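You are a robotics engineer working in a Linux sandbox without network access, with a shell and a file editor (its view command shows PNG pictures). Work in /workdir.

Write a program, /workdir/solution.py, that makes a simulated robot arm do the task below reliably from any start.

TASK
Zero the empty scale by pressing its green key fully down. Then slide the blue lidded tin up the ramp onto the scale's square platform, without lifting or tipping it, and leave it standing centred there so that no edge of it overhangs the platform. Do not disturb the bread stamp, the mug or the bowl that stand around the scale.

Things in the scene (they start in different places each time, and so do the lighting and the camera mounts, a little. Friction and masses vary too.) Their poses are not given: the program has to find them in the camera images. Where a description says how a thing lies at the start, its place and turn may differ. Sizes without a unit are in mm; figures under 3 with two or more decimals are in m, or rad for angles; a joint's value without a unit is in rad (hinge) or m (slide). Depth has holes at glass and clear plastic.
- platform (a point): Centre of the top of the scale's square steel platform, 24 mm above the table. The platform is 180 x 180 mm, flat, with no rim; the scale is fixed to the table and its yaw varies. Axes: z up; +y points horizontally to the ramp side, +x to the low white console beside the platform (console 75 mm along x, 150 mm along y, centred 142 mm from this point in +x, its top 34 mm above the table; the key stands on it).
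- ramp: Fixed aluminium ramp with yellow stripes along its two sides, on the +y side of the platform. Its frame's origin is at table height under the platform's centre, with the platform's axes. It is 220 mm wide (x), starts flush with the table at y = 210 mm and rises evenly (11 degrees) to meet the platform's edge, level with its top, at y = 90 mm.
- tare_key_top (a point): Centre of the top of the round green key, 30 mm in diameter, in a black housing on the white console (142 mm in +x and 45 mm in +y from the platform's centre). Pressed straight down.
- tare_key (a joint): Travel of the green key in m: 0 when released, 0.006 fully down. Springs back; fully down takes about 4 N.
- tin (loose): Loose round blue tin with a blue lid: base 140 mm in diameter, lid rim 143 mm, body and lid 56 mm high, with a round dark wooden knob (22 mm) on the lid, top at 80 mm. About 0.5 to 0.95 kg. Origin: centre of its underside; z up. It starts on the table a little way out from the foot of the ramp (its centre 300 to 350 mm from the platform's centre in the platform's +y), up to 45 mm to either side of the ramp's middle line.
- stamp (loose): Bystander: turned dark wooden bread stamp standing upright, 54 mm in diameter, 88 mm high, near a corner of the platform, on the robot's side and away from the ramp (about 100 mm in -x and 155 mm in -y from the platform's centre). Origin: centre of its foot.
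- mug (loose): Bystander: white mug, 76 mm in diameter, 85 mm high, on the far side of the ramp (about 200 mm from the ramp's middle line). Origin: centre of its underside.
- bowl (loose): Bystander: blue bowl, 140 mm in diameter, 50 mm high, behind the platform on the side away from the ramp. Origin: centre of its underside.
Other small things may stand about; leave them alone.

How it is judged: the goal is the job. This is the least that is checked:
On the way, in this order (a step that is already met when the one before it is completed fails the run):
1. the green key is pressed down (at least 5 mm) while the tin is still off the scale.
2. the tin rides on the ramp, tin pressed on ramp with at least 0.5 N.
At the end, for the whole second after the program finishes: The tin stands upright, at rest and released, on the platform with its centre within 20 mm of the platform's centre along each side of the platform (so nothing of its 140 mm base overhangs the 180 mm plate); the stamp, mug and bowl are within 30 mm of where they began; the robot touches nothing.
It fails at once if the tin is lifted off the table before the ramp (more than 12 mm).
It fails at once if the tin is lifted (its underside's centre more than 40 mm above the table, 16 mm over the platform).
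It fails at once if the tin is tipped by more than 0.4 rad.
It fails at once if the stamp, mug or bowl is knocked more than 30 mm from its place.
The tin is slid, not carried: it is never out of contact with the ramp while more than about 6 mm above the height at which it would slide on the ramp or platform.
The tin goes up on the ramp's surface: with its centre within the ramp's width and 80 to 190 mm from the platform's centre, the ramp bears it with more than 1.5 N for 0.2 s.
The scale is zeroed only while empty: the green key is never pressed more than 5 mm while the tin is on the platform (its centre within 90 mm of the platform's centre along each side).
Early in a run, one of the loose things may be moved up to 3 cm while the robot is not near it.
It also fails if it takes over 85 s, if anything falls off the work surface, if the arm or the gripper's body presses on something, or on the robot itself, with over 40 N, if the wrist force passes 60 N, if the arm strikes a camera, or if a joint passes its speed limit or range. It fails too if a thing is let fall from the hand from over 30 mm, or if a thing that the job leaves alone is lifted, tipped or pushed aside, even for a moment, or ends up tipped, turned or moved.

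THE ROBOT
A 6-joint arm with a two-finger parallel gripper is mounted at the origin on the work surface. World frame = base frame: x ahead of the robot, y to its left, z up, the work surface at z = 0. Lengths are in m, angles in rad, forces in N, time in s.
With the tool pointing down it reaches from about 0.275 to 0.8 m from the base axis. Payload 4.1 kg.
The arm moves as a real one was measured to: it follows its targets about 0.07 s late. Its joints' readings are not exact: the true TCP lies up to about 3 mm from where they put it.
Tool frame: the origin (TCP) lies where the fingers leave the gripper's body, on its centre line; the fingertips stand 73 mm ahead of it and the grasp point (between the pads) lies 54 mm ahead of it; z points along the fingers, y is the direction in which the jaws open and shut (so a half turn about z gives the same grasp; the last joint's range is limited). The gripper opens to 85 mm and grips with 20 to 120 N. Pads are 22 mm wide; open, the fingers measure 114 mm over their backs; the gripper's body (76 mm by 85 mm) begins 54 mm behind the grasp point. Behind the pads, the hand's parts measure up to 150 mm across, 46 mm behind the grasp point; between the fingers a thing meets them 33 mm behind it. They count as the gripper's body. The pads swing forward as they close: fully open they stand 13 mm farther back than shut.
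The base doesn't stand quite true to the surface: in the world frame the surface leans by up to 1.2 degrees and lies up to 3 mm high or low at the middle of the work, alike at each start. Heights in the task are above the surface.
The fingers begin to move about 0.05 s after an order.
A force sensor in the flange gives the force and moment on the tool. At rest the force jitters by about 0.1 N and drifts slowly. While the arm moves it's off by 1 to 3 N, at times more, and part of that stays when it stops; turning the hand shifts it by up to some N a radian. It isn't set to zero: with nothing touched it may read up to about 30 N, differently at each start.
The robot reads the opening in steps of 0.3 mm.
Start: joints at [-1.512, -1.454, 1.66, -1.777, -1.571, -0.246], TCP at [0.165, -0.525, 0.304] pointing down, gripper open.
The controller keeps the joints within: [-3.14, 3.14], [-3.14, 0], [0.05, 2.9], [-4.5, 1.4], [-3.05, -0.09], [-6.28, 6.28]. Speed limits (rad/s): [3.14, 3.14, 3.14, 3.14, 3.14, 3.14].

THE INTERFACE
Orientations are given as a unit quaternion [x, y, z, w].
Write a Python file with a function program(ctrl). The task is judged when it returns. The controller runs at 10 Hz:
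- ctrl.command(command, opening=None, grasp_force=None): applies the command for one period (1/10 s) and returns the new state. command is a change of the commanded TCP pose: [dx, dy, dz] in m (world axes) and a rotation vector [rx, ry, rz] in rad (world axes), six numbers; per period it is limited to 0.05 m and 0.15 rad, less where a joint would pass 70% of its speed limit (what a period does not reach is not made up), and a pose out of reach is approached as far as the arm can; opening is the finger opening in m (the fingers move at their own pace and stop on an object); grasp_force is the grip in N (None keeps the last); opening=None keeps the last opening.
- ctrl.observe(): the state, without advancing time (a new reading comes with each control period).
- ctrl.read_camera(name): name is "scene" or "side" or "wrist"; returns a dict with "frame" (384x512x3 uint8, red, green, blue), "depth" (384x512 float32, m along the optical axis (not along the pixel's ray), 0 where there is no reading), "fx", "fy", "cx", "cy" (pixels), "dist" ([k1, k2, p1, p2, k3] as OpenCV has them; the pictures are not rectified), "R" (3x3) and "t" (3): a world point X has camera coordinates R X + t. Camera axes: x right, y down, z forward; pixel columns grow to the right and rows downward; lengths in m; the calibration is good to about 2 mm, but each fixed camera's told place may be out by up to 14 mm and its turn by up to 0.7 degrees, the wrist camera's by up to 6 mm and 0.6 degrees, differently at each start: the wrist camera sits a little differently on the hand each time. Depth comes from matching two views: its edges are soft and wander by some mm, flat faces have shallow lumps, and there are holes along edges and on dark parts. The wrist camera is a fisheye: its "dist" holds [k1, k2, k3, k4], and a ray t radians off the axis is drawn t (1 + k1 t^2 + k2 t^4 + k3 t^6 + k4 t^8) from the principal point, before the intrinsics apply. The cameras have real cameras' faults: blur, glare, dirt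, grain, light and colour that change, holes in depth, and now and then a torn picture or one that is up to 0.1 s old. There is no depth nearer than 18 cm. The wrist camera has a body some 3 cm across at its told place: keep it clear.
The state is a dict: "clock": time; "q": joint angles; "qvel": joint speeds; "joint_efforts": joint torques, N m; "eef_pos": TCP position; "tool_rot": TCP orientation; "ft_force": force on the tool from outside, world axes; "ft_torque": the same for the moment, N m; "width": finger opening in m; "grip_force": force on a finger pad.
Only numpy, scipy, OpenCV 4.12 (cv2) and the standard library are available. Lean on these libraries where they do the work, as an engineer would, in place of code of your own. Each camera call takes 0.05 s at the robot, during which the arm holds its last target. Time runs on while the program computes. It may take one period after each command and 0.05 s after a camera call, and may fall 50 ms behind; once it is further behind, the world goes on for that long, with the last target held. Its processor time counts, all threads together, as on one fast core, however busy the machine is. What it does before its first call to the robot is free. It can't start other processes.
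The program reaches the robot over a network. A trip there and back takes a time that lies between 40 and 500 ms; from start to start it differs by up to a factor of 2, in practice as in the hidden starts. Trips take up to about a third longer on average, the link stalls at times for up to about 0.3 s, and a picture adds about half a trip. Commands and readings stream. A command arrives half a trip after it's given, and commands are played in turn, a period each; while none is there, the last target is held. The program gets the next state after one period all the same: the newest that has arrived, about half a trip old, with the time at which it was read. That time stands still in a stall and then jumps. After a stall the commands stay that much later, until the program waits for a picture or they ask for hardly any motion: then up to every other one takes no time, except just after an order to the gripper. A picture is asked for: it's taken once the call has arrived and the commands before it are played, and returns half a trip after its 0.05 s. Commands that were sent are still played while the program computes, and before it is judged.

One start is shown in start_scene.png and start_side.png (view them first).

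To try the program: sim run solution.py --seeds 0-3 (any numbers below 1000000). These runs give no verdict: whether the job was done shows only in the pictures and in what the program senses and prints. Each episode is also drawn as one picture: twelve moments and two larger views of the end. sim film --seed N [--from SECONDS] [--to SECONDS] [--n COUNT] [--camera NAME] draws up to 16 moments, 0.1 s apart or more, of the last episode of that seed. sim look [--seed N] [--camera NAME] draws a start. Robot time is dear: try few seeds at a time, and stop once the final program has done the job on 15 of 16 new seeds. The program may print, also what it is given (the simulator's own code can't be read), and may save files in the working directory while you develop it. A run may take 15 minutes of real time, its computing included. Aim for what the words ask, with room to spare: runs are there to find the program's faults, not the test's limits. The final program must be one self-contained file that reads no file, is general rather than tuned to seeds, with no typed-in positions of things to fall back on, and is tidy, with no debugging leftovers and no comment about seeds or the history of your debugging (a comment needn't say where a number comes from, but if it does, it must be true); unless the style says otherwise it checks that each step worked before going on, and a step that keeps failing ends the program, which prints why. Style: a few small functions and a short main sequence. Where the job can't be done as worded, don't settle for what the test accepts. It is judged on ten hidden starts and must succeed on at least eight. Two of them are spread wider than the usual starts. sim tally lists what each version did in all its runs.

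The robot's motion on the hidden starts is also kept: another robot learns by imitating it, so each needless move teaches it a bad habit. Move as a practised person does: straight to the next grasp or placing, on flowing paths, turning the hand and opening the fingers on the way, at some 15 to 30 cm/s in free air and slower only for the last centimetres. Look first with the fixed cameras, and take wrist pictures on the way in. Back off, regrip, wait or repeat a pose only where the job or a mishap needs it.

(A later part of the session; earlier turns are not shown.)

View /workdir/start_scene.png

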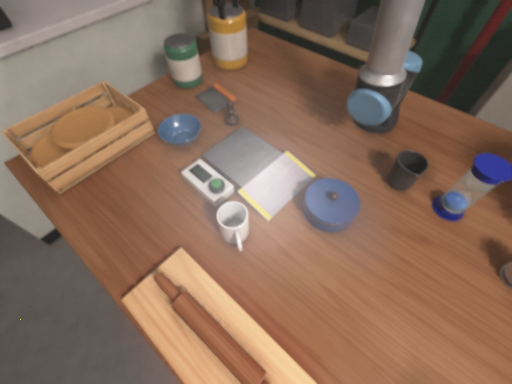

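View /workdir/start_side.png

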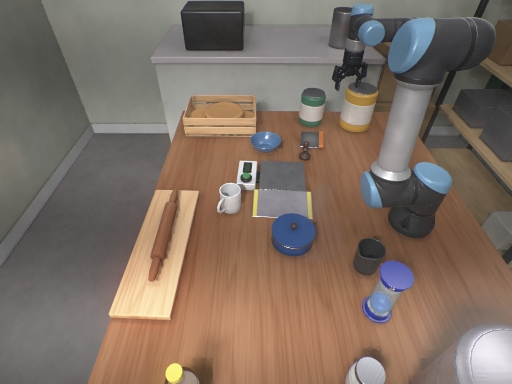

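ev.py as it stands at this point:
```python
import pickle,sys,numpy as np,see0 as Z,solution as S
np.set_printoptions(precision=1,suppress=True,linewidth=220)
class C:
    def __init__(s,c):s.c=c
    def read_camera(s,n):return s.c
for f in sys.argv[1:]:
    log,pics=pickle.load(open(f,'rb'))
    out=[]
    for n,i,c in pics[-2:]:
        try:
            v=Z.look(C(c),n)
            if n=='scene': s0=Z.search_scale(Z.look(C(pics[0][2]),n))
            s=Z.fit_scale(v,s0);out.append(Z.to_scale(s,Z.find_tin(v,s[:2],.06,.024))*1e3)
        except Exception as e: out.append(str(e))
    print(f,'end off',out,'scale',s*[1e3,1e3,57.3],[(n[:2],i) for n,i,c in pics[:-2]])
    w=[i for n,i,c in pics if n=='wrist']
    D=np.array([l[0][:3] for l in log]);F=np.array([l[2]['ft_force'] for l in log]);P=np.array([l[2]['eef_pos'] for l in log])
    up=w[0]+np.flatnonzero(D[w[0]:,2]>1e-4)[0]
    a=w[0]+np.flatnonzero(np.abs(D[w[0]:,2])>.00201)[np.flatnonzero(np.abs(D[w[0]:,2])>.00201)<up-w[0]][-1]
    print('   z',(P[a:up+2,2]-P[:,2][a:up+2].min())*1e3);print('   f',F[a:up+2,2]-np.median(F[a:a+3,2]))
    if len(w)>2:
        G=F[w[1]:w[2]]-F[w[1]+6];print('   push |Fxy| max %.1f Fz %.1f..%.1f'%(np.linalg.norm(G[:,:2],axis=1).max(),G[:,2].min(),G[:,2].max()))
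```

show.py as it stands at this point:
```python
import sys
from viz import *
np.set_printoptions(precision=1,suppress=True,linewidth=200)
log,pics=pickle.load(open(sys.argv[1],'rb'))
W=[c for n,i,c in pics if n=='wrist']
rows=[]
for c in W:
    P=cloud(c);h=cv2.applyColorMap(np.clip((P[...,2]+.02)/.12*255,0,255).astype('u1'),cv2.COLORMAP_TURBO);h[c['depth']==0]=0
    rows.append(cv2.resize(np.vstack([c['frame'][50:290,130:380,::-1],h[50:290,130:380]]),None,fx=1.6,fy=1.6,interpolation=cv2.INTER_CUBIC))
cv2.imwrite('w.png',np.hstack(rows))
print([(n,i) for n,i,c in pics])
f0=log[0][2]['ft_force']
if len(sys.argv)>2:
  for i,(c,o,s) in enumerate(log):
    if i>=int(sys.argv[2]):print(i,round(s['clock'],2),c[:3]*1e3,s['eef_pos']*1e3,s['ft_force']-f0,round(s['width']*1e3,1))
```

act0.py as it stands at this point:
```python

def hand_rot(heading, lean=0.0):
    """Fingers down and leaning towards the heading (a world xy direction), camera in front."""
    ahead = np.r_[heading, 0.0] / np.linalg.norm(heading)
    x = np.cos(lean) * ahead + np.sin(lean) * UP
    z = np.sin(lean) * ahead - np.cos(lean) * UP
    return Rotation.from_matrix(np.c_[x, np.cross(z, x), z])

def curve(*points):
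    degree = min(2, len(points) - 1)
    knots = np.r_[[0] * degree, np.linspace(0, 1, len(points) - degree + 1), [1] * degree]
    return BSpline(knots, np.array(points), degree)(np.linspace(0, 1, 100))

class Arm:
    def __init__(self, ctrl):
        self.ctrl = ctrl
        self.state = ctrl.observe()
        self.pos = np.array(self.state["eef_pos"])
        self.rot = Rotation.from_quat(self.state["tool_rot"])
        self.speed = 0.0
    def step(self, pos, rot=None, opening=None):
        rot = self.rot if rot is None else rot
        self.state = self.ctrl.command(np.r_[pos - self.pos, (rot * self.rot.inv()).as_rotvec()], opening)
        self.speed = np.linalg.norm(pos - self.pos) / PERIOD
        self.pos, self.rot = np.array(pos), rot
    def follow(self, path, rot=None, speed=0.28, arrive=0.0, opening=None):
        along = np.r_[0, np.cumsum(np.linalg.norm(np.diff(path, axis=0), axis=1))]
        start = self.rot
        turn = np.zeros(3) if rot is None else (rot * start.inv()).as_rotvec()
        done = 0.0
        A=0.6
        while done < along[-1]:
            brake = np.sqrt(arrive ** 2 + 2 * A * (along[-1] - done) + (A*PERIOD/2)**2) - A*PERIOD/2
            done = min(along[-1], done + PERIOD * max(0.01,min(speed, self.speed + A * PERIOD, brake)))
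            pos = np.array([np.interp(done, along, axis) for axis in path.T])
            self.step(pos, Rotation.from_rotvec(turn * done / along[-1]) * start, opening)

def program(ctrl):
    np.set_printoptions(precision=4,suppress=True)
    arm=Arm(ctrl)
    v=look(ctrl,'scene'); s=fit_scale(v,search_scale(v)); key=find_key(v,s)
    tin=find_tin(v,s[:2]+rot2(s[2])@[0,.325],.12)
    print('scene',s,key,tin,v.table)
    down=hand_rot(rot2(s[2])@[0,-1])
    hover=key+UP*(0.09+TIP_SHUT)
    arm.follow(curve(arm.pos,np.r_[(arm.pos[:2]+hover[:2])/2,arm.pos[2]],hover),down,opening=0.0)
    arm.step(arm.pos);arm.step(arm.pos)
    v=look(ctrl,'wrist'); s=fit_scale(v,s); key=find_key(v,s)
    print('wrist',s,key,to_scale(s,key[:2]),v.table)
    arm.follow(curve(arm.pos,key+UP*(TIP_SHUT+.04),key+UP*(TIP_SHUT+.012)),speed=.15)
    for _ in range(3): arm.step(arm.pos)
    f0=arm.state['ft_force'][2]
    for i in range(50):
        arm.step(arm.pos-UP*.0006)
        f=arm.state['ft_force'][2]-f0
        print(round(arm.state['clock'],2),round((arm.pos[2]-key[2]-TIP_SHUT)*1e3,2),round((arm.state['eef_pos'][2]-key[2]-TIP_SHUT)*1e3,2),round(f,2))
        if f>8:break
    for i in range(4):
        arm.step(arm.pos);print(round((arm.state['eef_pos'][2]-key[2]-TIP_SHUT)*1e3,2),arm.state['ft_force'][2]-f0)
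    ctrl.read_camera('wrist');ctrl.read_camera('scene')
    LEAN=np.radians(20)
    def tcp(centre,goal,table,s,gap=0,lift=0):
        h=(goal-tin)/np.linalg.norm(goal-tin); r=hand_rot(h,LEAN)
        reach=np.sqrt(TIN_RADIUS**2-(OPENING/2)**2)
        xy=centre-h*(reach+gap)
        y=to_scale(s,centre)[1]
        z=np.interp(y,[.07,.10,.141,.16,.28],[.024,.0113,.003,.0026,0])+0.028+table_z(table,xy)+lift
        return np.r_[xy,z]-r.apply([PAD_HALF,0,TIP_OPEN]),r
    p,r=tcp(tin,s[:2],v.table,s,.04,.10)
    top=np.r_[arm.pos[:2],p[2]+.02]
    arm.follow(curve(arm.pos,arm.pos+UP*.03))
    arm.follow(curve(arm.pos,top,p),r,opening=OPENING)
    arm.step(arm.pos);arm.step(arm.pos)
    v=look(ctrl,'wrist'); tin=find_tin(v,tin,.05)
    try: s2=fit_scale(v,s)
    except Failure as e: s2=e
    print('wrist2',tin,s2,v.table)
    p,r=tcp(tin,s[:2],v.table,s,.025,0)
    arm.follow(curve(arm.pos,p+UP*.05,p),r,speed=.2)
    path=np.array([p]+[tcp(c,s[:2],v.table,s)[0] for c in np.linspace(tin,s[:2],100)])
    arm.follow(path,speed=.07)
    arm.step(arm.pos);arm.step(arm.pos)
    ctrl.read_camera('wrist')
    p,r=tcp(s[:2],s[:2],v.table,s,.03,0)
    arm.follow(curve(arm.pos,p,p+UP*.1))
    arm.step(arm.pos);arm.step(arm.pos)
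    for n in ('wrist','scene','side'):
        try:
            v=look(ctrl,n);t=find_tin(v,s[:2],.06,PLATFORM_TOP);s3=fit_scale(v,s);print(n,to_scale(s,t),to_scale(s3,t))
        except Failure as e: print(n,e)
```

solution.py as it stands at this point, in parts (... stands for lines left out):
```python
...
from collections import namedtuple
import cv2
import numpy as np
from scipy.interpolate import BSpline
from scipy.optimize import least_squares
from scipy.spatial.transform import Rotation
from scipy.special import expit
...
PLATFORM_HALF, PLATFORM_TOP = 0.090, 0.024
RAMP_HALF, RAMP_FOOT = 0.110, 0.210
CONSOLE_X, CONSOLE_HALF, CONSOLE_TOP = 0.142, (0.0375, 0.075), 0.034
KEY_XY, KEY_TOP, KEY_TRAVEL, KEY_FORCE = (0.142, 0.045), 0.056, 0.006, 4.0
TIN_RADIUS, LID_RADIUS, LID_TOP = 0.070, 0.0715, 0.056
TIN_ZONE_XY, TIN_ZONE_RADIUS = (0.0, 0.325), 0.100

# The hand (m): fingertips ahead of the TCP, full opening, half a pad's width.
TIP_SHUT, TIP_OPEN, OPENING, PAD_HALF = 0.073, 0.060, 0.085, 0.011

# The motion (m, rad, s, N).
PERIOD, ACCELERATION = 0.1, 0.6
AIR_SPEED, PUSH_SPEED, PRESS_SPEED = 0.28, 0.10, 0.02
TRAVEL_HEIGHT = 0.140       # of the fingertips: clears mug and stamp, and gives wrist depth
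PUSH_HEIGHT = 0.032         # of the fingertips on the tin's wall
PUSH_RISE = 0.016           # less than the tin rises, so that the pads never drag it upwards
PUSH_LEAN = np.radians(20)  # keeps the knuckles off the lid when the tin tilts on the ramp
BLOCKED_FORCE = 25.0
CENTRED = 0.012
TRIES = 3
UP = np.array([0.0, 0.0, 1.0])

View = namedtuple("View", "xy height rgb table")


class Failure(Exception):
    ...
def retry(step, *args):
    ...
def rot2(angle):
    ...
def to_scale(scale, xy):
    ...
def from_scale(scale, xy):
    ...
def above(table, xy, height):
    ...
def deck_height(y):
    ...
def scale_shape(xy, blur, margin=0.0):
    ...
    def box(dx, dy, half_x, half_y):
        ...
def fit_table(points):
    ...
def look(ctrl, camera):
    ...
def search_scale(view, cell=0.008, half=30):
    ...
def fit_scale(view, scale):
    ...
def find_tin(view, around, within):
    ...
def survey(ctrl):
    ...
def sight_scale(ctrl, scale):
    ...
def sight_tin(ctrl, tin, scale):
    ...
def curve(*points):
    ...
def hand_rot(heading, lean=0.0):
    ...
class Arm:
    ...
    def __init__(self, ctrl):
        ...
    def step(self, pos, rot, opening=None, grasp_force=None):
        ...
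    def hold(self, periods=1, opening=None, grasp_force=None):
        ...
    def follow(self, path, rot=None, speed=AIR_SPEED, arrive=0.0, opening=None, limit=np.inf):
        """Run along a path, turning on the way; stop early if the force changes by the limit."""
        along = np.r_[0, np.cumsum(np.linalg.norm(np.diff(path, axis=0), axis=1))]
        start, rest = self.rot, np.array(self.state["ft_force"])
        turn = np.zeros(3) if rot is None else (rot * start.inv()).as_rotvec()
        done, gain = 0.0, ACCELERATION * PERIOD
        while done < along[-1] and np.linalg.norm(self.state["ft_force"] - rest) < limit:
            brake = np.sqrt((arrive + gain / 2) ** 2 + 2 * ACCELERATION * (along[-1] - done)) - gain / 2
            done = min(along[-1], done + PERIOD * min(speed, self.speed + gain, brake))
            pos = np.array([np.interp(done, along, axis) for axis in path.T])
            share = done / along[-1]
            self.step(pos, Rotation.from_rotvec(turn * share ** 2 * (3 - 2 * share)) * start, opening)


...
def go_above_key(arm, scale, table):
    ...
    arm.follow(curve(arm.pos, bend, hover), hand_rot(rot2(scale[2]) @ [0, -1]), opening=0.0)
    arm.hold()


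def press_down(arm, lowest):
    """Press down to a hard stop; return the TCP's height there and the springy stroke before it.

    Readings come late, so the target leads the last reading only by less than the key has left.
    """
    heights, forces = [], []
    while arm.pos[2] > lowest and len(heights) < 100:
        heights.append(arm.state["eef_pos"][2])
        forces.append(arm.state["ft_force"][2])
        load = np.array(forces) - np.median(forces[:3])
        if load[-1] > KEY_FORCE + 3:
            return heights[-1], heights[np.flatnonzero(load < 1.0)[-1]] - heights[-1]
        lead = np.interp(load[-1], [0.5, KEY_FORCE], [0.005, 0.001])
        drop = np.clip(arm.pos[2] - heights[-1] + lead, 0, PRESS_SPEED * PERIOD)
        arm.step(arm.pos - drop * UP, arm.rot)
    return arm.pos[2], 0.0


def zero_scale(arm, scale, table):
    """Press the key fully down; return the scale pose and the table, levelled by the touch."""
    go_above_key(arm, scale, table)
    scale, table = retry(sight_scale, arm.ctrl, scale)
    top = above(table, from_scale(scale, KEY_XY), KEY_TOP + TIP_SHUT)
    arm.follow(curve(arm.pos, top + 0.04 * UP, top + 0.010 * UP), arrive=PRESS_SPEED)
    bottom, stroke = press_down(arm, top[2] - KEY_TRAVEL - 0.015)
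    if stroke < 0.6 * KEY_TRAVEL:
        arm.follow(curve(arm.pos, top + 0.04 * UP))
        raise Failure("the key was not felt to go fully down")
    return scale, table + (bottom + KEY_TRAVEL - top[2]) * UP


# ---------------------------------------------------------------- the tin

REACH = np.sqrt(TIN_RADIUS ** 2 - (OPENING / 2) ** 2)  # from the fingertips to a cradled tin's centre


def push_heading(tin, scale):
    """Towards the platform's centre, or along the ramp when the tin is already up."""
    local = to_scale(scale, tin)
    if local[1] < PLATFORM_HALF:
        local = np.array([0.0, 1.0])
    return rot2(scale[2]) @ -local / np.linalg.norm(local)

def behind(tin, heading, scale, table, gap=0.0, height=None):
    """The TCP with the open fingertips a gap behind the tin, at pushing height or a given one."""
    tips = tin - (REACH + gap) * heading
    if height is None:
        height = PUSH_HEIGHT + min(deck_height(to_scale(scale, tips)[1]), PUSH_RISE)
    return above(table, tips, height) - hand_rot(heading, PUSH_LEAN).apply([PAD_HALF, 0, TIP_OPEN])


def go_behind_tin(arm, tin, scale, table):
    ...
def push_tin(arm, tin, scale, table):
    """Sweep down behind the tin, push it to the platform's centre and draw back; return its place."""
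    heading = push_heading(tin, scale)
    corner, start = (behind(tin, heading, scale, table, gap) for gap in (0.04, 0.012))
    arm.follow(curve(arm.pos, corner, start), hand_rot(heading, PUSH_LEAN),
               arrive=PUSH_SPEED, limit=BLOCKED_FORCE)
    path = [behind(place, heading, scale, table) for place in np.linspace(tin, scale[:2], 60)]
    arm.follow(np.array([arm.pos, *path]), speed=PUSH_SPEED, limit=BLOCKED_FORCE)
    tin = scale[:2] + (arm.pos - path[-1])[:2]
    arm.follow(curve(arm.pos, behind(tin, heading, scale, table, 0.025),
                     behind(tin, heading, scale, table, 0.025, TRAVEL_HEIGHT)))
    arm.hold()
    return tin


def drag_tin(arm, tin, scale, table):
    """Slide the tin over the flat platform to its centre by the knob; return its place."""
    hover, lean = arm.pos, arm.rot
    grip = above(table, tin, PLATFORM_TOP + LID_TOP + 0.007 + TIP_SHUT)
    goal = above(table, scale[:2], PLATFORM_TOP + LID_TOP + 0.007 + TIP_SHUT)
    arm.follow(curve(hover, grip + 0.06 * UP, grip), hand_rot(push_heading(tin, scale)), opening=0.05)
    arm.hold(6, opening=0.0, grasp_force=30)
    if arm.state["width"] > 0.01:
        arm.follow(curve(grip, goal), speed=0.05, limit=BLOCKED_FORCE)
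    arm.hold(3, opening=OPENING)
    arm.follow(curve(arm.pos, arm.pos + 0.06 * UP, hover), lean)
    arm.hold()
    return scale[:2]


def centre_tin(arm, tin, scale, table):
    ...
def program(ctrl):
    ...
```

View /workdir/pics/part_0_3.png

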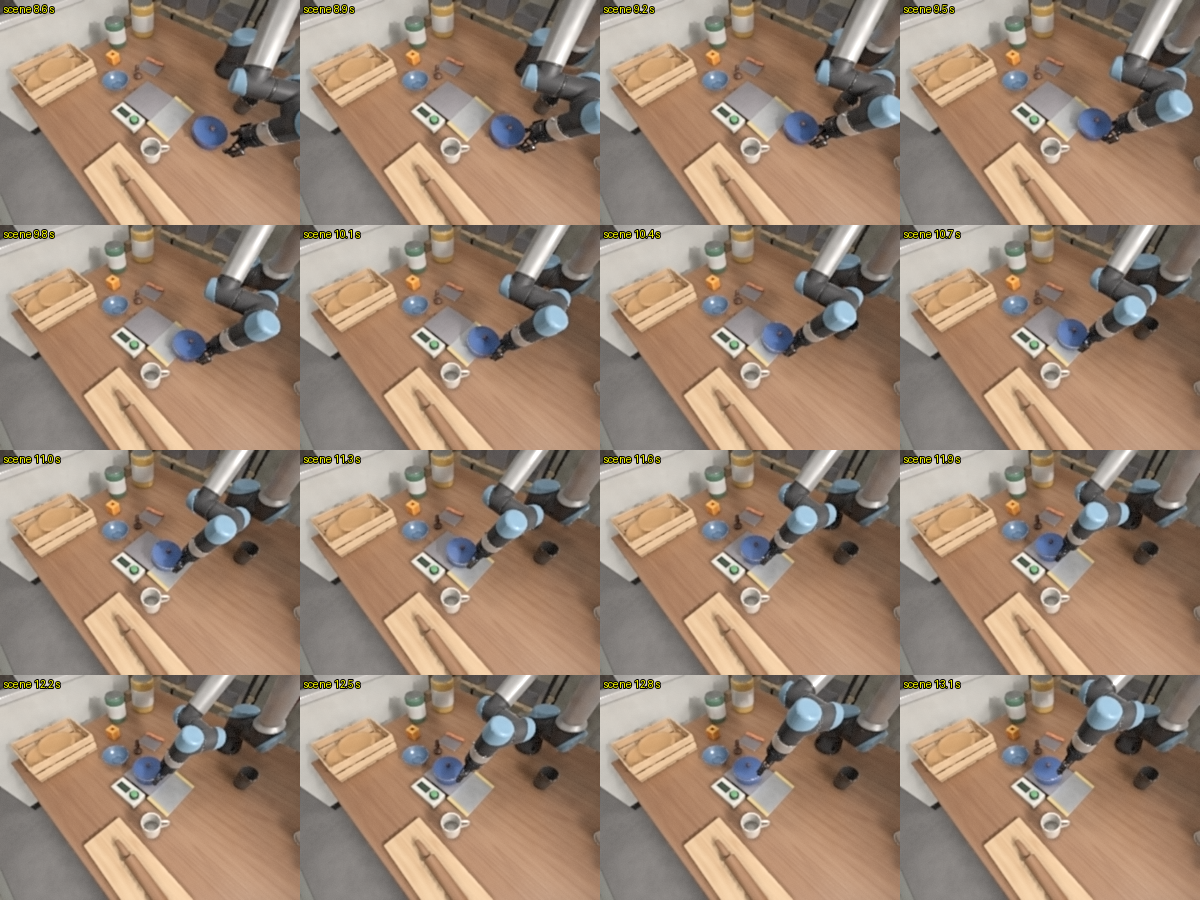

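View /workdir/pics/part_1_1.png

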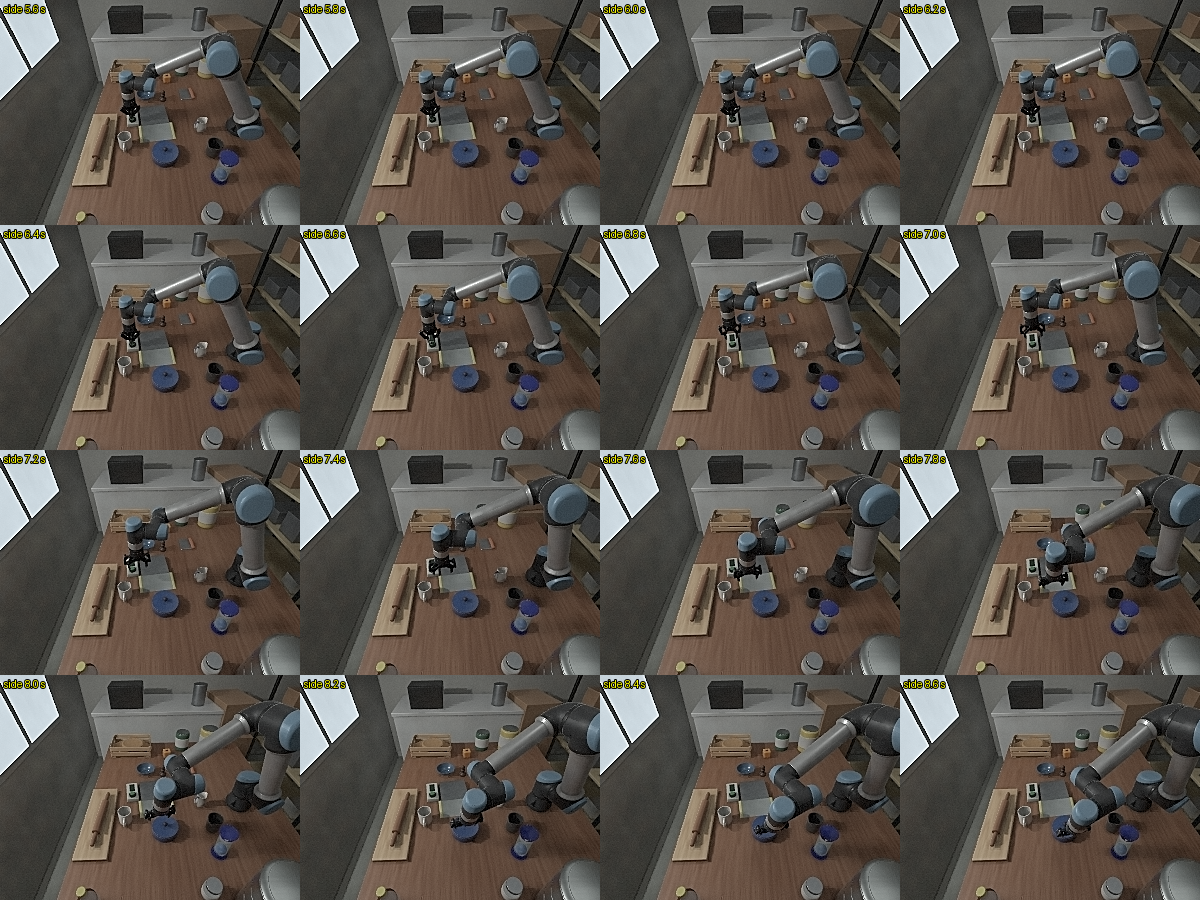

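```bash
cd /workdir; python3 - <<'E'
s=open('solution.py').read()
def rep(a,b):
    global s
    assert s.count(a)==1,a
    s=s.replace(a,b)
rep('''PUSH_HEIGHT = 0.032 ''','''PUSH_HEIGHT = 0.035 ''')
rep('''PUSH_RISE = 0.016 ''','''PUSH_RISE = 0.013 ''')
rep('''TIP_SHUT, TIP_OPEN, OPENING, PAD_HALF = 0.073, 0.060, 0.085, 0.011
''','''TIP_SHUT, TIP_OPEN, OPENING, PAD_HALF = 0.073, 0.060, 0.085, 0.011
# From the open fingertips to the centre of the tin they cradle; it seats some 3 mm deep.
REACH = np.sqrt(TIN_RADIUS ** 2 - (OPENING / 2) ** 2) - 0.003
''')
rep('''REACH = np.sqrt(TIN_RADIUS ** 2 - (OPENING / 2) ** 2)  # from the fingertips to a cradled tin's centre


''','')
rep('''        """Run along a path, turning on the way; stop early if the force changes by the limit."""''',
'''        """Run along a path, turning on the way; False if a force beyond the limit stopped it."""''')
rep('''        while done < along[-1] and np.linalg.norm(self.state["ft_force"] - rest) < limit:
''','''        while done < along[-1]:
            if np.linalg.norm(self.state["ft_force"] - rest) > limit:
                return False
''')
rep('''* start, opening)
''','''* start, opening)
        return True
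''')
a=s.index('    heights, forces = [], []');b=s.index('def zero_scale')
s=s[:a]+'''    start, heights, forces, load = arm.pos[2], [], [], [0.0]
    for _ in range(100):
        height = min(arm.state["eef_pos"][2], start)
        if height < start:
            heights.append(height)
            forces.append(arm.state["ft_force"][2])
            load = np.array(forces) - np.median(forces[:3])
        if load[-1] > KEY_FORCE + 3:
            return height, heights[np.flatnonzero(load < 1.0)[-1]] - height
        if height < lowest:
            break
        lead = np.interp(load[-1], [0.5, KEY_FORCE], [PRESS_LEAD, PRESS_LEAD / 4])
        drop = np.clip(arm.pos[2] - height + lead, 0, PRESS_SPEED * PERIOD * lead / PRESS_LEAD)
        arm.step(arm.pos - drop * UP, arm.rot)
    return arm.pos[2], 0.0


'''+s[b:]
rep('''BLOCKED_FORCE = 25.0
CENTRED = 0.012
''','''PRESS_LEAD = 0.005          # less than the key's travel
BLOCKED_FORCE = 25.0
CENTRED = 0.012             # off the platform's centre; the base would overhang at 0.020
''')
rep('''    tips = tin - (REACH + gap) * heading
    if height is None:
        height = PUSH_HEIGHT + min(deck_height(to_scale(scale, tips)[1]), PUSH_RISE)
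''','''    tips = tin - (REACH + gap) * heading
    if height is None:
        height = PUSH_HEIGHT + min(deck_height(to_scale(scale, tin)[1] + TIN_RADIUS), PUSH_RISE)
''')
a=s.index('    corner, start = (behind');b=s.index('def drag_tin')
s=s[:a]+'''    sweep = curve(arm.pos, *(behind(tin, heading, scale, table, gap) for gap in (0.04, 0.015)))
    push = np.array([behind(place, heading, scale, table) for place in np.linspace(tin, scale[:2], 60)])
    if arm.follow(sweep, hand_rot(heading, PUSH_LEAN), arrive=PUSH_SPEED, limit=BLOCKED_FORCE):
        arm.follow(np.vstack([arm.pos, push]), speed=PUSH_SPEED, limit=BLOCKED_FORCE)
        tin = scale[:2] + (arm.pos - push[-1])[:2]
    hover = behind(tin, heading, scale, table, 0.025, TRAVEL_HEIGHT)
    arm.follow(curve(arm.pos, np.r_[hover[:2], arm.pos[2]], hover))
    arm.hold()
    return tin


'''+s[b:]
open('solution.py','w').write(s)
E
cat > inject.py <<'E'

_n={'push':0,'sight':0}
_push,_sight=push_tin,sight_scale
def push_tin(arm,tin,scale,table):
    _n['push']+=1
    s=scale.copy()
    if _n['push']==1: s[:2]=from_scale(scale,np.array([0.,.125])); 
    if _n['push']==2: s[:2]=from_scale(scale,np.array([-.018,-.016]))
    global deck_height
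    d=deck_height; dy=to_scale(scale,s[:2])[1]; deck_height=lambda y:d(y+dy)
    t=_push(arm,tin,s,table); deck_height=d
    print('pushed from',to_scale(scale,tin),'to',to_scale(scale,t),arm.state['clock']); return t
def sight_scale(ctrl,scale):
    _n['sight']+=1
    s,t=_sight(ctrl,scale)
    if _n['sight']==1: s=s+np.r_[rot2(s[2])@[0,-.032],0]
    print('sight',s); return s,t
_drag=drag_tin
def drag_tin(arm,tin,scale,table):
    print('drag from',to_scale(scale,tin)); return _drag(arm,tin,scale,table)
E
cat solution.py inject.py wrap.py > fault.py; sim run fault.py --seeds 5-5 | tee last.txt;  python3 ev.py $(grep -o 'data/run_[0-9]*.pkl' last.txt)
```

```text
seed 5: stopped at 5.93 s: the force at the wrist passed 60 N (5.93 s, 0.28 s of it while the program computed)
  peaks (forces smoothed over 0.04 s; joint_speed as a share of its limit): {'wrist_N': 60.91, 'joint_speed': 0.25}
  printed:
    sight [ 0.41858433 -0.22970291  0.00662705]
seed 5 drawn, picture: /workdir/pics/film_12_5.png
1 run
```

```bash
cd /workdir; python3 - <<'E'
s=open('solution.py').read()
def rep(a,b):
    global s
    assert s.count(a)==1,a
    s=s.replace(a,b)
rep("0.28, 0.10, 0.02\n","0.28, 0.10, 0.013\n")
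rep("PRESS_LEAD = 0.005          # less than the key's travel","PRESS_LEAD = 0.003          # bounds the force even against something rigid")
rep("[0.5, KEY_FORCE], [PRESS_LEAD, PRESS_LEAD / 4]","[KEY_FORCE / 2, KEY_FORCE], [PRESS_LEAD, PRESS_LEAD / 2]")
rep("    Readings come late, so the target leads the last reading only by less than the key has left.","    Readings come late, so the target leads the last one only a little, and less as the load grows.")
rep("top + 0.010 * UP","top + 0.009 * UP")
open('solution.py','w').write(s)
E
cat solution.py inject.py wrap.py > fault.py; sim run fault.py --seeds 5-5 | tee last.txt;  python3 ev.py $(grep -o 'data/run_[0-9]*.pkl' last.txt)
```

```text
seed 5: ran (26.02 s, 0.28 s of it while the program computed)
  peaks (forces smoothed over 0.04 s; joint_speed as a share of its limit): {'wrist_N': 38.88, 'joint_speed': 0.4}
  printed:
    sight [ 0.41858433 -0.22970291  0.00662705]
    sight [ 0.41866208 -0.19787824  0.0102731 ]
    pushed from [1.56848162e-04 3.11983628e-01] to [-9.43807302e-18  1.25000000e-01] 17.075
    pushed from [-0.00092955  0.12471566] to [-0.018 -0.016] 20.6167
    drag from [-0.01790834 -0.02193803]
    Done: the scale is zeroed and the tin stands 2 mm from its centre.
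    data/run_484843.pkl
seed 5 drawn, picture: /workdir/pics/film_13_5.png
1 run
data/run_484843.pkl end off [array([-0.3, -0.3]), array([-3.7,  2.5])] scale [ 419.8 -197.     0.5] [('sc', 0), ('wr', 25), ('wr', 76), ('wr', 123), ('wr', 160), ('wr', 193), ('wr', 226)]
   z [38.1 32.  29.6 28.2 27.  26.5 25.2 24.  23.4 22.2 21.  20.3 19.2 18.  17.3 16.1 15.  14.2 13.  12.1 11.1 10.   9.   8.1  7.   5.9  5.1  3.9  2.9  2.   0.9  0.2  0.   0.3]
   f [-0.6  0.   0.1 -0.  -0.1 -0.1  0.4  0.3  0.3 -0.  -0.  -0.2  0.1  0.1  0.3  0.1 -0.3 -0.4 -0.2 -0.6  0.3  0.1  0.1 -0.1 -0.1 -0.5 -0.1  0.   0.1  0.  -0.1 12.9 29.   7.6]
   push |Fxy| max 5.6 Fz -2.1..14.1
```

View /workdir/pics/film_13_5.png

```bash
cd /workdir; python3 show.py data/run_484843.pkl 76 | cut -c1-110
```

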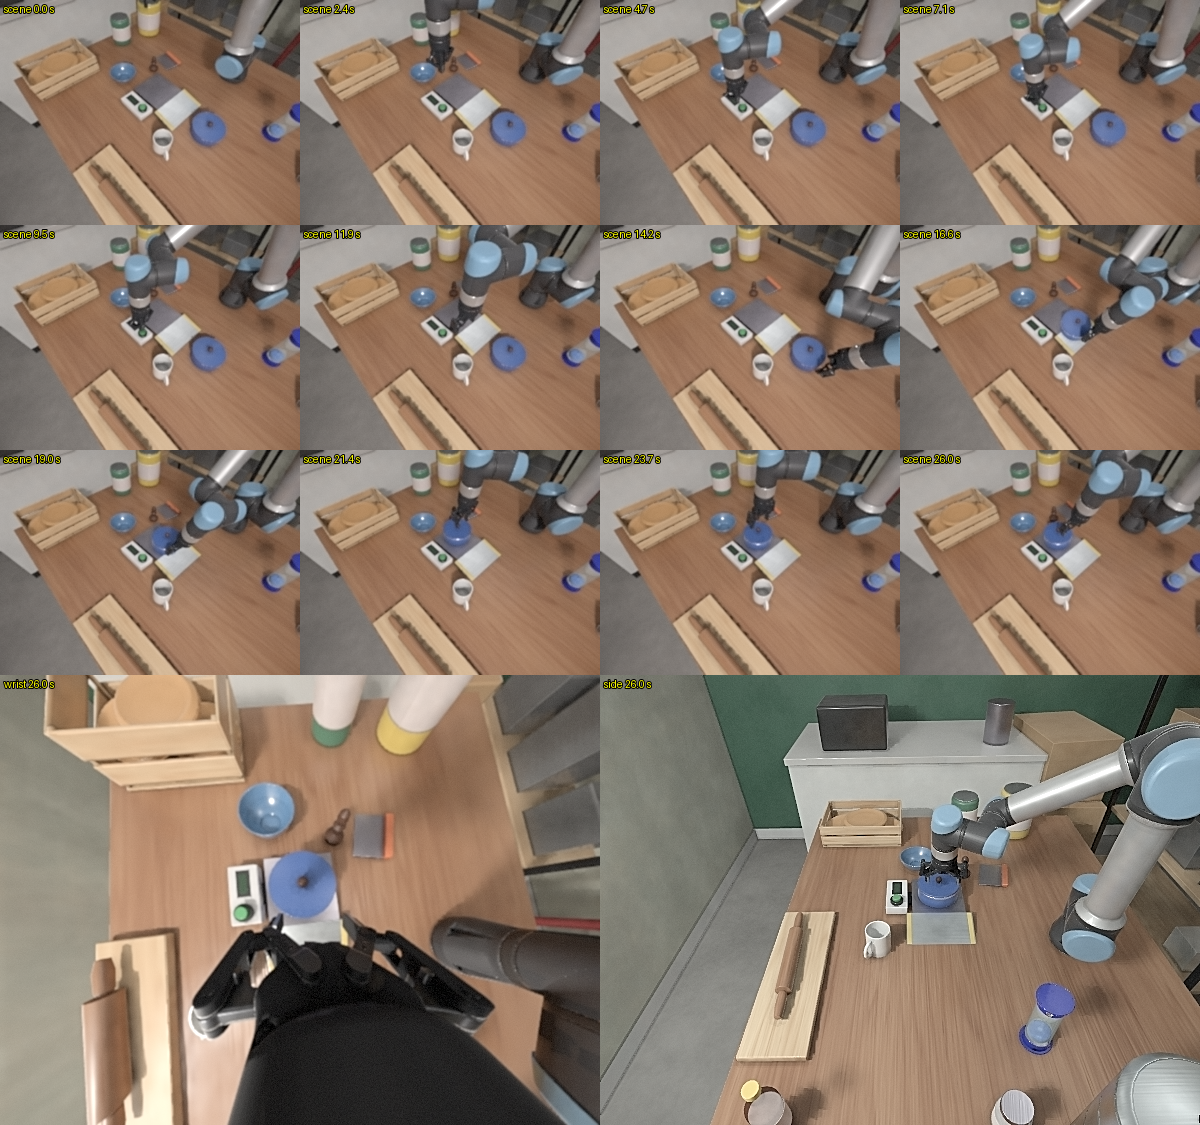

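```text
[('scene', 0), ('wrist', 25), ('wrist', 76), ('wrist', 123), ('wrist', 160), ('wrist', 193), ('wrist', 226), (
76 8.52 [-0.6  0.1 -6. ] [ 565.5 -152.3  218.8] [ 1.3  0.1 -0.3] 0.0
77 8.62 [ -1.2   0.2 -11.9] [ 565.2 -152.4  215.7] [1.3 0.7 0.2] 0.0
78 8.72 [ -1.5   0.3 -17.9] [ 564.4 -152.2  206.6] [ 2.3 -0.2  0.4] 0.0
79 8.82 [ -1.3   0.2 -20.7] [ 563.2 -152.   192.9] [1.4 0.3 1.2] 0.0
80 8.92 [ -0.6   0.1 -14.7] [ 561.8 -151.8  173.8] [1.5 0.5 0.4] 0.0
81 9.03 [-0.1  0.  -8.7] [ 560.5 -151.5  154.4] [1.  0.5 0.1] 0.0
82 9.1 [-0.   0.  -1.2] [ 560.2 -151.4  145.1] [ 0.3  0.  -0.2] 0.0
83 9.22 [ 0.   0.  -1.3] [ 560.  -151.4  138.3] [ 1.3  0.1 -0.4] 0.0
84 9.28 [ 0.   0.  -1.3] [ 560.1 -151.4  137.4] [1.3 0.1 0.3] 0.0
85 9.28 [ 0.   0.  -0.6] [ 560.1 -151.4  137.4] [1.3 0.1 0.3] 0.0
86 9.51 [0. 0. 0.] [ 560.2 -151.4  135.1] [ 1.2 -0.1  0.2] 0.0
87 9.62 [ 0.   0.  -1.3] [ 560.2 -151.4  134.6] [1.2 0.  0.5] 0.0
88 9.72 [ 0.   0.  -1.3] [ 560.2 -151.4  134.4] [1.5 0.4 0.4] 0.0
89 9.82 [ 0.   0.  -0.5] [ 560.2 -151.4  133.3] [1.1 0.5 0.4] 0.0
90 9.92 [ 0.  0. -1.] [ 560.2 -151.4  132.1] [1.3 0.3 0. ] 0.0
91 10.02 [ 0.   0.  -1.2] [ 560.2 -151.4  131.4] [1.5 0.1 0.2] 0.0
92 10.12 [ 0.   0.  -0.7] [ 560.2 -151.4  130.6] [1.7 0.3 0.1] 0.0
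93 10.22 [ 0.   0.  -0.9] [ 560.2 -151.4  129.5] [1.3 0.2 1.5] -0.0
94 10.32 [ 0.   0.  -1.1] [ 560.2 -151.4  128.6] [1.3 0.6 1.9] -0.0
95 10.41 [ 0.   0.  -0.9] [ 560.2 -151.4  127.9] [0.7 0.5 2.4] -0.0
96 10.53 [ 0.   0.  -0.6] [ 560.2 -151.4  126.8] [0.3 0.7 2.8] -0.0
97 10.62 [ 0.   0.  -0.9] [ 560.3 -151.4  125.9] [0.7 1.1 2.8] -0.0
98 10.7 [ 0.   0.  -0.9] [ 560.3 -151.4  125.4] [0.3 0.5 3.5] -0.0
99 10.82 [0. 0. 0.] [ 560.3 -151.4  124.6] [0.2 0.9 4. ] -0.0
100 10.92 [ 0.   0.  -0.5] [ 560.3 -151.5  124. ] [-3.8  2.6 13.8] -0.0
101 11.02 [-0.   0.1  6.5] [ 560.3 -151.5  124. ] [-4.6  2.6 13.6] -0.0
102 11.12 [-0.2  0.6 12.4] [ 560.3 -151.4  124. ] [-4.1  2.6 13.8] 0.0
103 11.21 [-0.9  2.5 18.3] [ 560.  -151.3  127.5] [-0.6 -0.2  1. ] 10.7
104 11.32 [-2.9  7.9 22.9] [ 559.9 -150.8  139. ] [ 1.7  0.1 -1.5] 27.1
105 11.42 [-7.1 19.2 18.3] [ 559.1 -148.6  155.9] [ 1.6 -0.4 -0.9] 42.0
106 11.51 [-9.5 25.9  2.7] [ 557.  -142.7  175.7] [ 2.  -1.6 -0. ] 55.6
107 11.62 [-9.7 26.3 -1. ] [ 550.7 -125.2  196.7] [ 2.1 -1.   3.1] 71.3
108 11.72 [-9.7 26.3 -1. ] [541.1 -98.7 203.5] [0.8 0.1 0.5] 84.6
109 11.82 [-9.7 26.3 -1. ] [532.2 -74.5 203.1] [ 0.6 -0.1  0.2] 85.1
110 11.92 [-9.7 26.3 -1. ] [522.4 -48.2 202. ] [ 1.5 -0.2  0.2] 85.1
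111 12.01 [-9.7 26.3 -1. ] [513.6 -24.1 201. ] [ 1.5  0.9 -0.7] 85.1
112 12.12 [-9.7 26.3 -1. ] [503.1   4.4 199.9] [ 2.6  0.9 -0.1] 85.1
113 12.22 [-9.7 26.3 -1. ] [493.4  30.6 198.9] [2.2 1.1 0.1] 85.1
114 12.32 [-9.7 26.3 -1. ] [483.8  56.9 197.9] [ 0.6  1.9 -0.7] 85.1
115 12.43 [-9.7 26.3 -1. ] [473.4  85.3 196.8] [ 1.5  1.5 -1.2] 85.1
116 12.53 [-9.7 26.3 -1. ] [463.7 111.6 195.7] [ 1.3  1.1 -1.7] 85.1
117 12.62 [-9.3 25.3 -1. ] [454.9 135.7 194.8] [ 1.8  1.7 -1.2] 85.1
118 12.71 [-7.2 19.7 -0.8] [446.  159.7 193.9] [ 0.6  2.4 -2.1] 85.1
119 12.82 [-5.2 14.  -0.5] [435.2 189.2 192.8] [ 1.2  3.1 -1.8] 85.1
120 12.93 [-3.1  8.4 -0.3] [427.6 209.6 192. ] [ 1.3  3.  -1.6] 85.1
121 13.03 [-0.8  2.1 -0.1] [422.1 224.4 191.4] [ 0.3  3.3 -1.8] 85.1
122 13.12 [0. 0. 0.] [418.9 232.9 191.1] [ 0.8  3.3 -2.3] 85.1
123 13.47 [-0.2  0.  -6. ] [417.4 236.9 190.9] [ 1.7  1.8 -1.4] 85.1
124 13.57 [ -0.3  -0.1 -12. ] [417.4 236.9 187.7] [ 1.   2.1 -1.1] 85.1
125 13.66 [ -0.5  -0.6 -18. ] [417.3 236.9 180.5] [ 1.5  2.  -1. ] 85.1
126 13.78 [ -0.7  -1.9 -23.9] [416.9 236.5 161.9] [ 1.2  2.2 -0.4] 85.1
127 13.88 [ -0.7  -4.8 -25. ] [416.4 235.3 142.2] [ 1.1  1.7 -1.2] 85.1
128 13.97 [ -0.4  -9.1 -17. ] [415.8 232.2 119.7] [ 1.7  2.4 -0.8] 85.1
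129 14.07 [-0.  -7.9 -3.1] [414.9 225.3  98.1] [ 0.9  2.6 -1.8] 85.1
130 14.18 [  0.1 -10.    0. ] [414.4 216.8  87.5] [ 0.9  3.1 -2.3] 85.1
131 14.28 [  0.1 -10.    0. ] [414.7 207.2  85.8] [ 1.7  2.4 -2.4] 85.1
132 14.38 [  0.1 -10.    0. ] [414.9 198.2  85.9] [ 1.5  5.8 -2.1] 85.1
133 14.47 [  0.1 -10.    0. ] [414.9 189.7  86. ] [ 1.7  3.6 -1.9] 85.1
134 14.58 [  0.1 -10.    0. ] [415.  178.2  86. ] [ 1.6  3.9 -1.7] 85.1
135 14.68 [  0.1 -10.    0. ] [415.1 169.   86. ] [ 1.3  3.7 -1.6] 85.1
136 14.78 [  0.1 -10.    0. ] [415.2 158.2  86.1] [ 1.6  4.4 -0.9] 85.1
137 14.88 [  0.1 -10.    0. ] [415.4 148.2  86.1] [ 1.3  5.1 -0.1] 85.1
138 14.97 [  0.1 -10.    0. ] [415.5 139.1  86.2] [1.6 5.2 0.6] 85.1
139 15.07 [  0.1 -10.    0. ] [415.6 129.1  86.2] [1.3 5.7 0.8] 85.1
140 15.18 [  0.1 -10.    0. ] [415.7 119.1  86.3] [1.2 5.4 1.1] 85.1
141 15.26 [  0.1 -10.    0. ] [415.8 110.7  86.3] [0.7 5.7 0.8] 85.1
142 15.26 [  0.1 -10.    0. ] [415.8 110.7  86.3] [0.7 5.7 0.8] 85.1
143 15.47 [  0.1 -10.    0. ] [415.9  92.8  86.3] [0.5 7.9 0.9] 85.1
144 15.57 [  0.1 -10.    0. ] [416.   84.   86.3] [1.1 5.8 0.2] 85.1
145 15.68 [  0.1 -10.    0. ] [416.1  74.1  86.3] [1.2 4.5 0.5] 85.1
146 15.78 [  0.1 -10.    0. ] [416.2  64.1  86.3] [ 1.7  5.  -0.2] 85.1
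147 15.88 [  0.1 -10.    0. ] [416.3  54.   86.3] [ 1.3  5.1 -0. ] 85.1
148 15.97 [  0.1 -10.    0.6] [416.4  44.   86.3] [1.1 4.6 0.2] 85.1
149 16.07 [ 0.1 -9.3  1.9] [416.5  34.1  86.4] [1.3 6.5 1.7] 85.1
150 16.18 [ 0.  -2.7  0.5] [416.6  24.2  87. ] [1.1 6.3 1.2] 85.1
151 16.27 [-0.1  8.   3.1] [416.7  15.1  88.6] [1.6 4.4 1.9] 85.1
152 16.38 [-0.1  7.7 12.2] [416.6  11.9  89.7] [ 2.4  0.7 -2.6] 85.1
153 16.47 [-0.   5.1 19.8] [416.4  16.8  92. ] [ 2.   1.9 -3.2] 85.1
154 16.57 [-0.   2.9 25.3] [416.3  25.  103.3] [ 1.8  3.  -4.3] 85.1
155 16.68 [-0.   1.  19.5] [416.4  30.5 121.9] [ 1.1  2.2 -3. ] 85.1
156 16.77 [-0.   0.3 13.5] [416.6  33.6 144. ] [0.6 2.5 0.1] 85.1
157 16.88 [-0.   0.   7.5] [416.6  35.1 166.5] [ 1.1  2.2 -0.8] 85.1
158 16.98 [-0.  0.  1.] [416.6  35.5 181.8] [ 2.   2.  -0.3] 85.1
159 17.07 [0. 0. 0.] [416.5  35.6 189.2] [ 1.5  2.3 -0.5] 85.1
160 17.42 [ 0.8  0.8 -5.9] [416.4  35.6 191.3] [ 0.9  2.4 -1.7] 85.1
161 17.52 [  1.6   1.4 -11.8] [416.9  36.  188.2] [ 1.8  2.1 -1.2] 85.1
162 17.62 [  2.3   1.7 -17.8] [418.1  37.  180.1] [ 0.7  2.2 -0.9] 85.1
163 17.71 [  3.    1.1 -23.8] [419.8  38.4 167.1] [ 1.4  2.1 -1.7] 85.1
164 17.82 [  2.7  -1.8 -24.4] [422.8  40.  145.1] [ 1.   2.  -1.4] 85.1
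165 17.92 [  1.1  -8.1 -16.3] [425.3  39.8 123.2] [ 2.4  1.9 -1.6] 85.1
166 18.01 [-0.4 -6.  -1.8] [427.   36.2 103.2] [ 2.   2.8 -1.8] 85.1
167 18.12 [-1.1 -9.9  0. ] [427.2  28.6  90.7] [ 2.   2.2 -2.3] 85.1
168 18.22 [-1.1 -9.8  1. ] [426.8  20.9  89.3] [ 1.3  2.  -1.6] 85.1
169 18.32 [-1.1 -9.7  2. ] [425.8  11.2  89.8] [ 3.  12.4 -1.3] 85.1
170 18.41 [-1.1 -9.7  2. ] [424.9   2.4  91.1] [2.2 6.3 1.6] 85.1
171 18.52 [-1.1 -9.7  2. ] [423.7  -9.   93.4] [2.9 6.  0.7] 85.1
172 18.62 [-1.1 -9.7  2. ] [422.7 -18.   95.2] [1.8 6.6 1.7] 85.1
173 18.72 [-1.1 -9.8  1.2] [421.7 -27.7  97.2] [2.4 6.4 1.7] 85.1
174 18.82 [-1.1 -9.9  0. ] [420.5 -38.4  98.9] [ 2.2  3.3 -2.1] 85.1
175 18.92 [-1.1 -9.9  0. ] [419.3 -47.4  99.4] [ 1.8  3.6 -2.8] 85.1
176 19.02 [-1.1 -9.9  0. ] [418.2 -57.4  99.4] [ 2.1  4.1 -2.9] 85.1
177 19.12 [-1.1 -9.9  0. ] [417.1 -67.3  99.4] [ 2.   3.6 -3. ] 85.1
178 19.21 [-1.1 -9.9  0. ] [416.1 -76.4  99.4] [ 2.1  3.7 -2.6] 85.1
179 19.32 [-1.1 -9.9  0. ] [414.8 -88.   99.4] [ 2.3  3.7 -2.5] 85.1
180 19.42 [-1.1 -9.9  0. ] [413.8 -97.1  99.4] [ 2.1  3.1 -1.5] 85.1
181 19.5 [-1.1 -9.9  0. ] [ 412.9 -105.4   99.4] [ 2.   3.5 -2.7] 85.1
182 19.62 [-0.8 -7.   0. ] [ 411.6 -117.    99.4] [ 2.1  4.6 -1.8] 85.1
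183 19.71 [-0.1 -0.6  0. ] [ 410.7 -125.2   99.4] [ 2.3  3.9 -2. ] 85.1
184 19.82 [0.7 6.3 1.7] [ 410.1 -130.5   99.4] [ 2.3  3.3 -1.7] 85.1
185 19.9 [0.9 8.  9.4] [ 410.1 -129.4   99.9] [ 2.   1.5 -1.9] 85.1
186 20.02 [ 0.6  5.7 17.4] [ 410.9 -121.8  104.6] [ 2.1  1.3 -2.1] 85.1
187 20.12 [ 0.4  3.4 24.1] [ 411.8 -114.3  118.3] [ 1.4  1.9 -2.1] 85.1
188 20.23 [ 0.1  1.1 18.9] [ 412.5 -109.7  138.7] [ 1.9  2.1 -2.4] 85.1
189 20.32 [ 0.   0.3 12.9] [ 412.9 -107.3  160.6] [ 2.7  2.1 -1.6] 85.1
190 20.43 [0.  0.  6.9] [ 413.  -106.5  177. ] [ 1.9  2.  -1.7] 85.1
191 20.52 [0.  0.  0.5] [ 412.9 -106.3  187.2] [ 2.   2.3 -1.3] 85.1
192 20.62 [0. 0. 0.] [ 412.9 -106.3  191.2] [ 2.   1.9 -1.4] 85.1
193 20.89 [-0.7 -5.8  1.4] [ 412.8 -106.2  191.5] [ 1.8  2.  -1.6] 85.1
194 21.01 [ -1.3 -11.7   2.5] [ 412.5 -109.   192.1] [ 2.2  2.3 -1.7] 78.3
195 21.11 [ -2.  -17.6   2.9] [ 411.5 -117.3  193.9] [ 2.2  2.9 -1. ] 64.7
196 21.19 [ -2.7 -23.8   1.8] [ 410.3 -128.7  196. ] [ 2.2  2.5 -0.8] 52.5
197 21.3 [ -3.1 -27.3  -3.4] [ 408.  -149.9  198.6] [ 2.8  3.  -0.6] 50.1
198 21.4 [ -2.1 -18.3 -11.1] [ 405.3 -174.9  198.5] [2.9 2.5 0.3] 50.1
199 21.5 [ -0.8  -7.3 -13.9] [ 402.5 -199.1  192.6] [1.  0.2 0.6] 50.1
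200 21.6 [-0.2 -1.5 -9.7] [ 400.6 -213.6  180.6] [ 0.9 -0.8  1.2] 50.1
201 21.71 [-0.  -0.1 -3.1] [ 399.8 -218.9  167.3] [ 0.9 -0.1 -0.5] 50.1
202 21.8 [0. 0. 0.] [ 399.7 -219.6  160.9] [ 1.8  0.3 -0. ] 50.1
203 21.89 [0. 0. 0.] [ 399.7 -219.6  158.9] [ 1.5  0.4 -0.3] 45.4
204 22.0 [0. 0. 0.] [ 399.8 -219.6  158.8] [1.5 0.  0. ] 29.2
205 22.08 [0. 0. 0.] [ 399.9 -219.7  159.1] [1.  1.5 4.4] 19.6
206 22.2 [0. 0. 0.] [ 399.9 -219.7  159.1] [0.8 0.9 3.9] 19.6
207 22.3 [0. 0. 0.] [ 399.9 -219.7  159.1] [0.8 1.  3.9] 19.6
208 22.39 [3.1 3.9 0. ] [ 399.9 -219.7  159.1] [0.7 0.8 4. ] 19.6
209 22.51 [3.1 3.9 0. ] [ 401.3 -218.   159.1] [-0.6 -2.2  2.8] 19.6
210 22.6 [3.1 3.9 0. ] [ 404.1 -214.5  159.2] [-0.1 -1.5  3.2] 19.6
211 22.68 [3.1 3.9 0. ] [ 406.7 -211.2  159.2] [-0.1 -1.3  2.6] 19.6
212 22.8 [3.1 3.9 0. ] [ 410.3 -206.6  159.2] [-0.1 -1.4  2.5] 19.6
213 22.9 [2.1 2.6 0. ] [ 413.5 -202.7  159.2] [-0.3 -1.5  2.3] 19.6
214 23.0 [0. 0. 0.] [ 416.2 -199.3  159.2] [ 0.2 -1.1  1.7] 19.6
215 23.08 [0. 0. 0.] [ 417.4 -197.7  159.1] [ 1.5 -0.  -0.2] 23.2
216 23.2 [0. 0. 0.] [ 417.5 -197.4  159.1] [ 0.9 -0.1 -0.3] 40.5
217 23.3 [-0.   0.2  6. ] [ 417.5 -197.5  159.1] [ 1.1 -0.1 -0.1] 55.3
218 23.4 [-0.1  2.3 11.7] [ 417.4 -197.4  159.6] [ 1.1 -0.2 -1. ] 69.7
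219 23.5 [-0.5  9.9 14.7] [ 417.4 -197.   165.2] [ 1.4  0.  -1.2] 83.0
220 23.6 [-1.1 21.9  8.2] [ 417.3 -194.4  176.4] [ 0.1 -1.9 -1. ] 85.1
221 23.7 [-1.2 23.4 -0.6] [ 416.9 -184.6  190.1] [ 0.6 -2.3  0. ] 85.1
222 23.8 [-0.9 17.2 -3.2] [ 416.  -164.3  198.5] [ 1.5  0.2 -0.1] 85.1
223 23.9 [-0.6 11.1 -2.9] [ 414.8 -141.4  198.8] [ 1.6  3.8 -0.5] 85.1
224 24.0 [-0.3  5.1 -1.5] [ 413.8 -123.6  196. ] [ 1.5  3.2 -1.2] 85.1
225 24.1 [0. 0. 0.] [ 413.1 -112.2  193.2] [ 1.7  2.9 -1.9] 85.1
```

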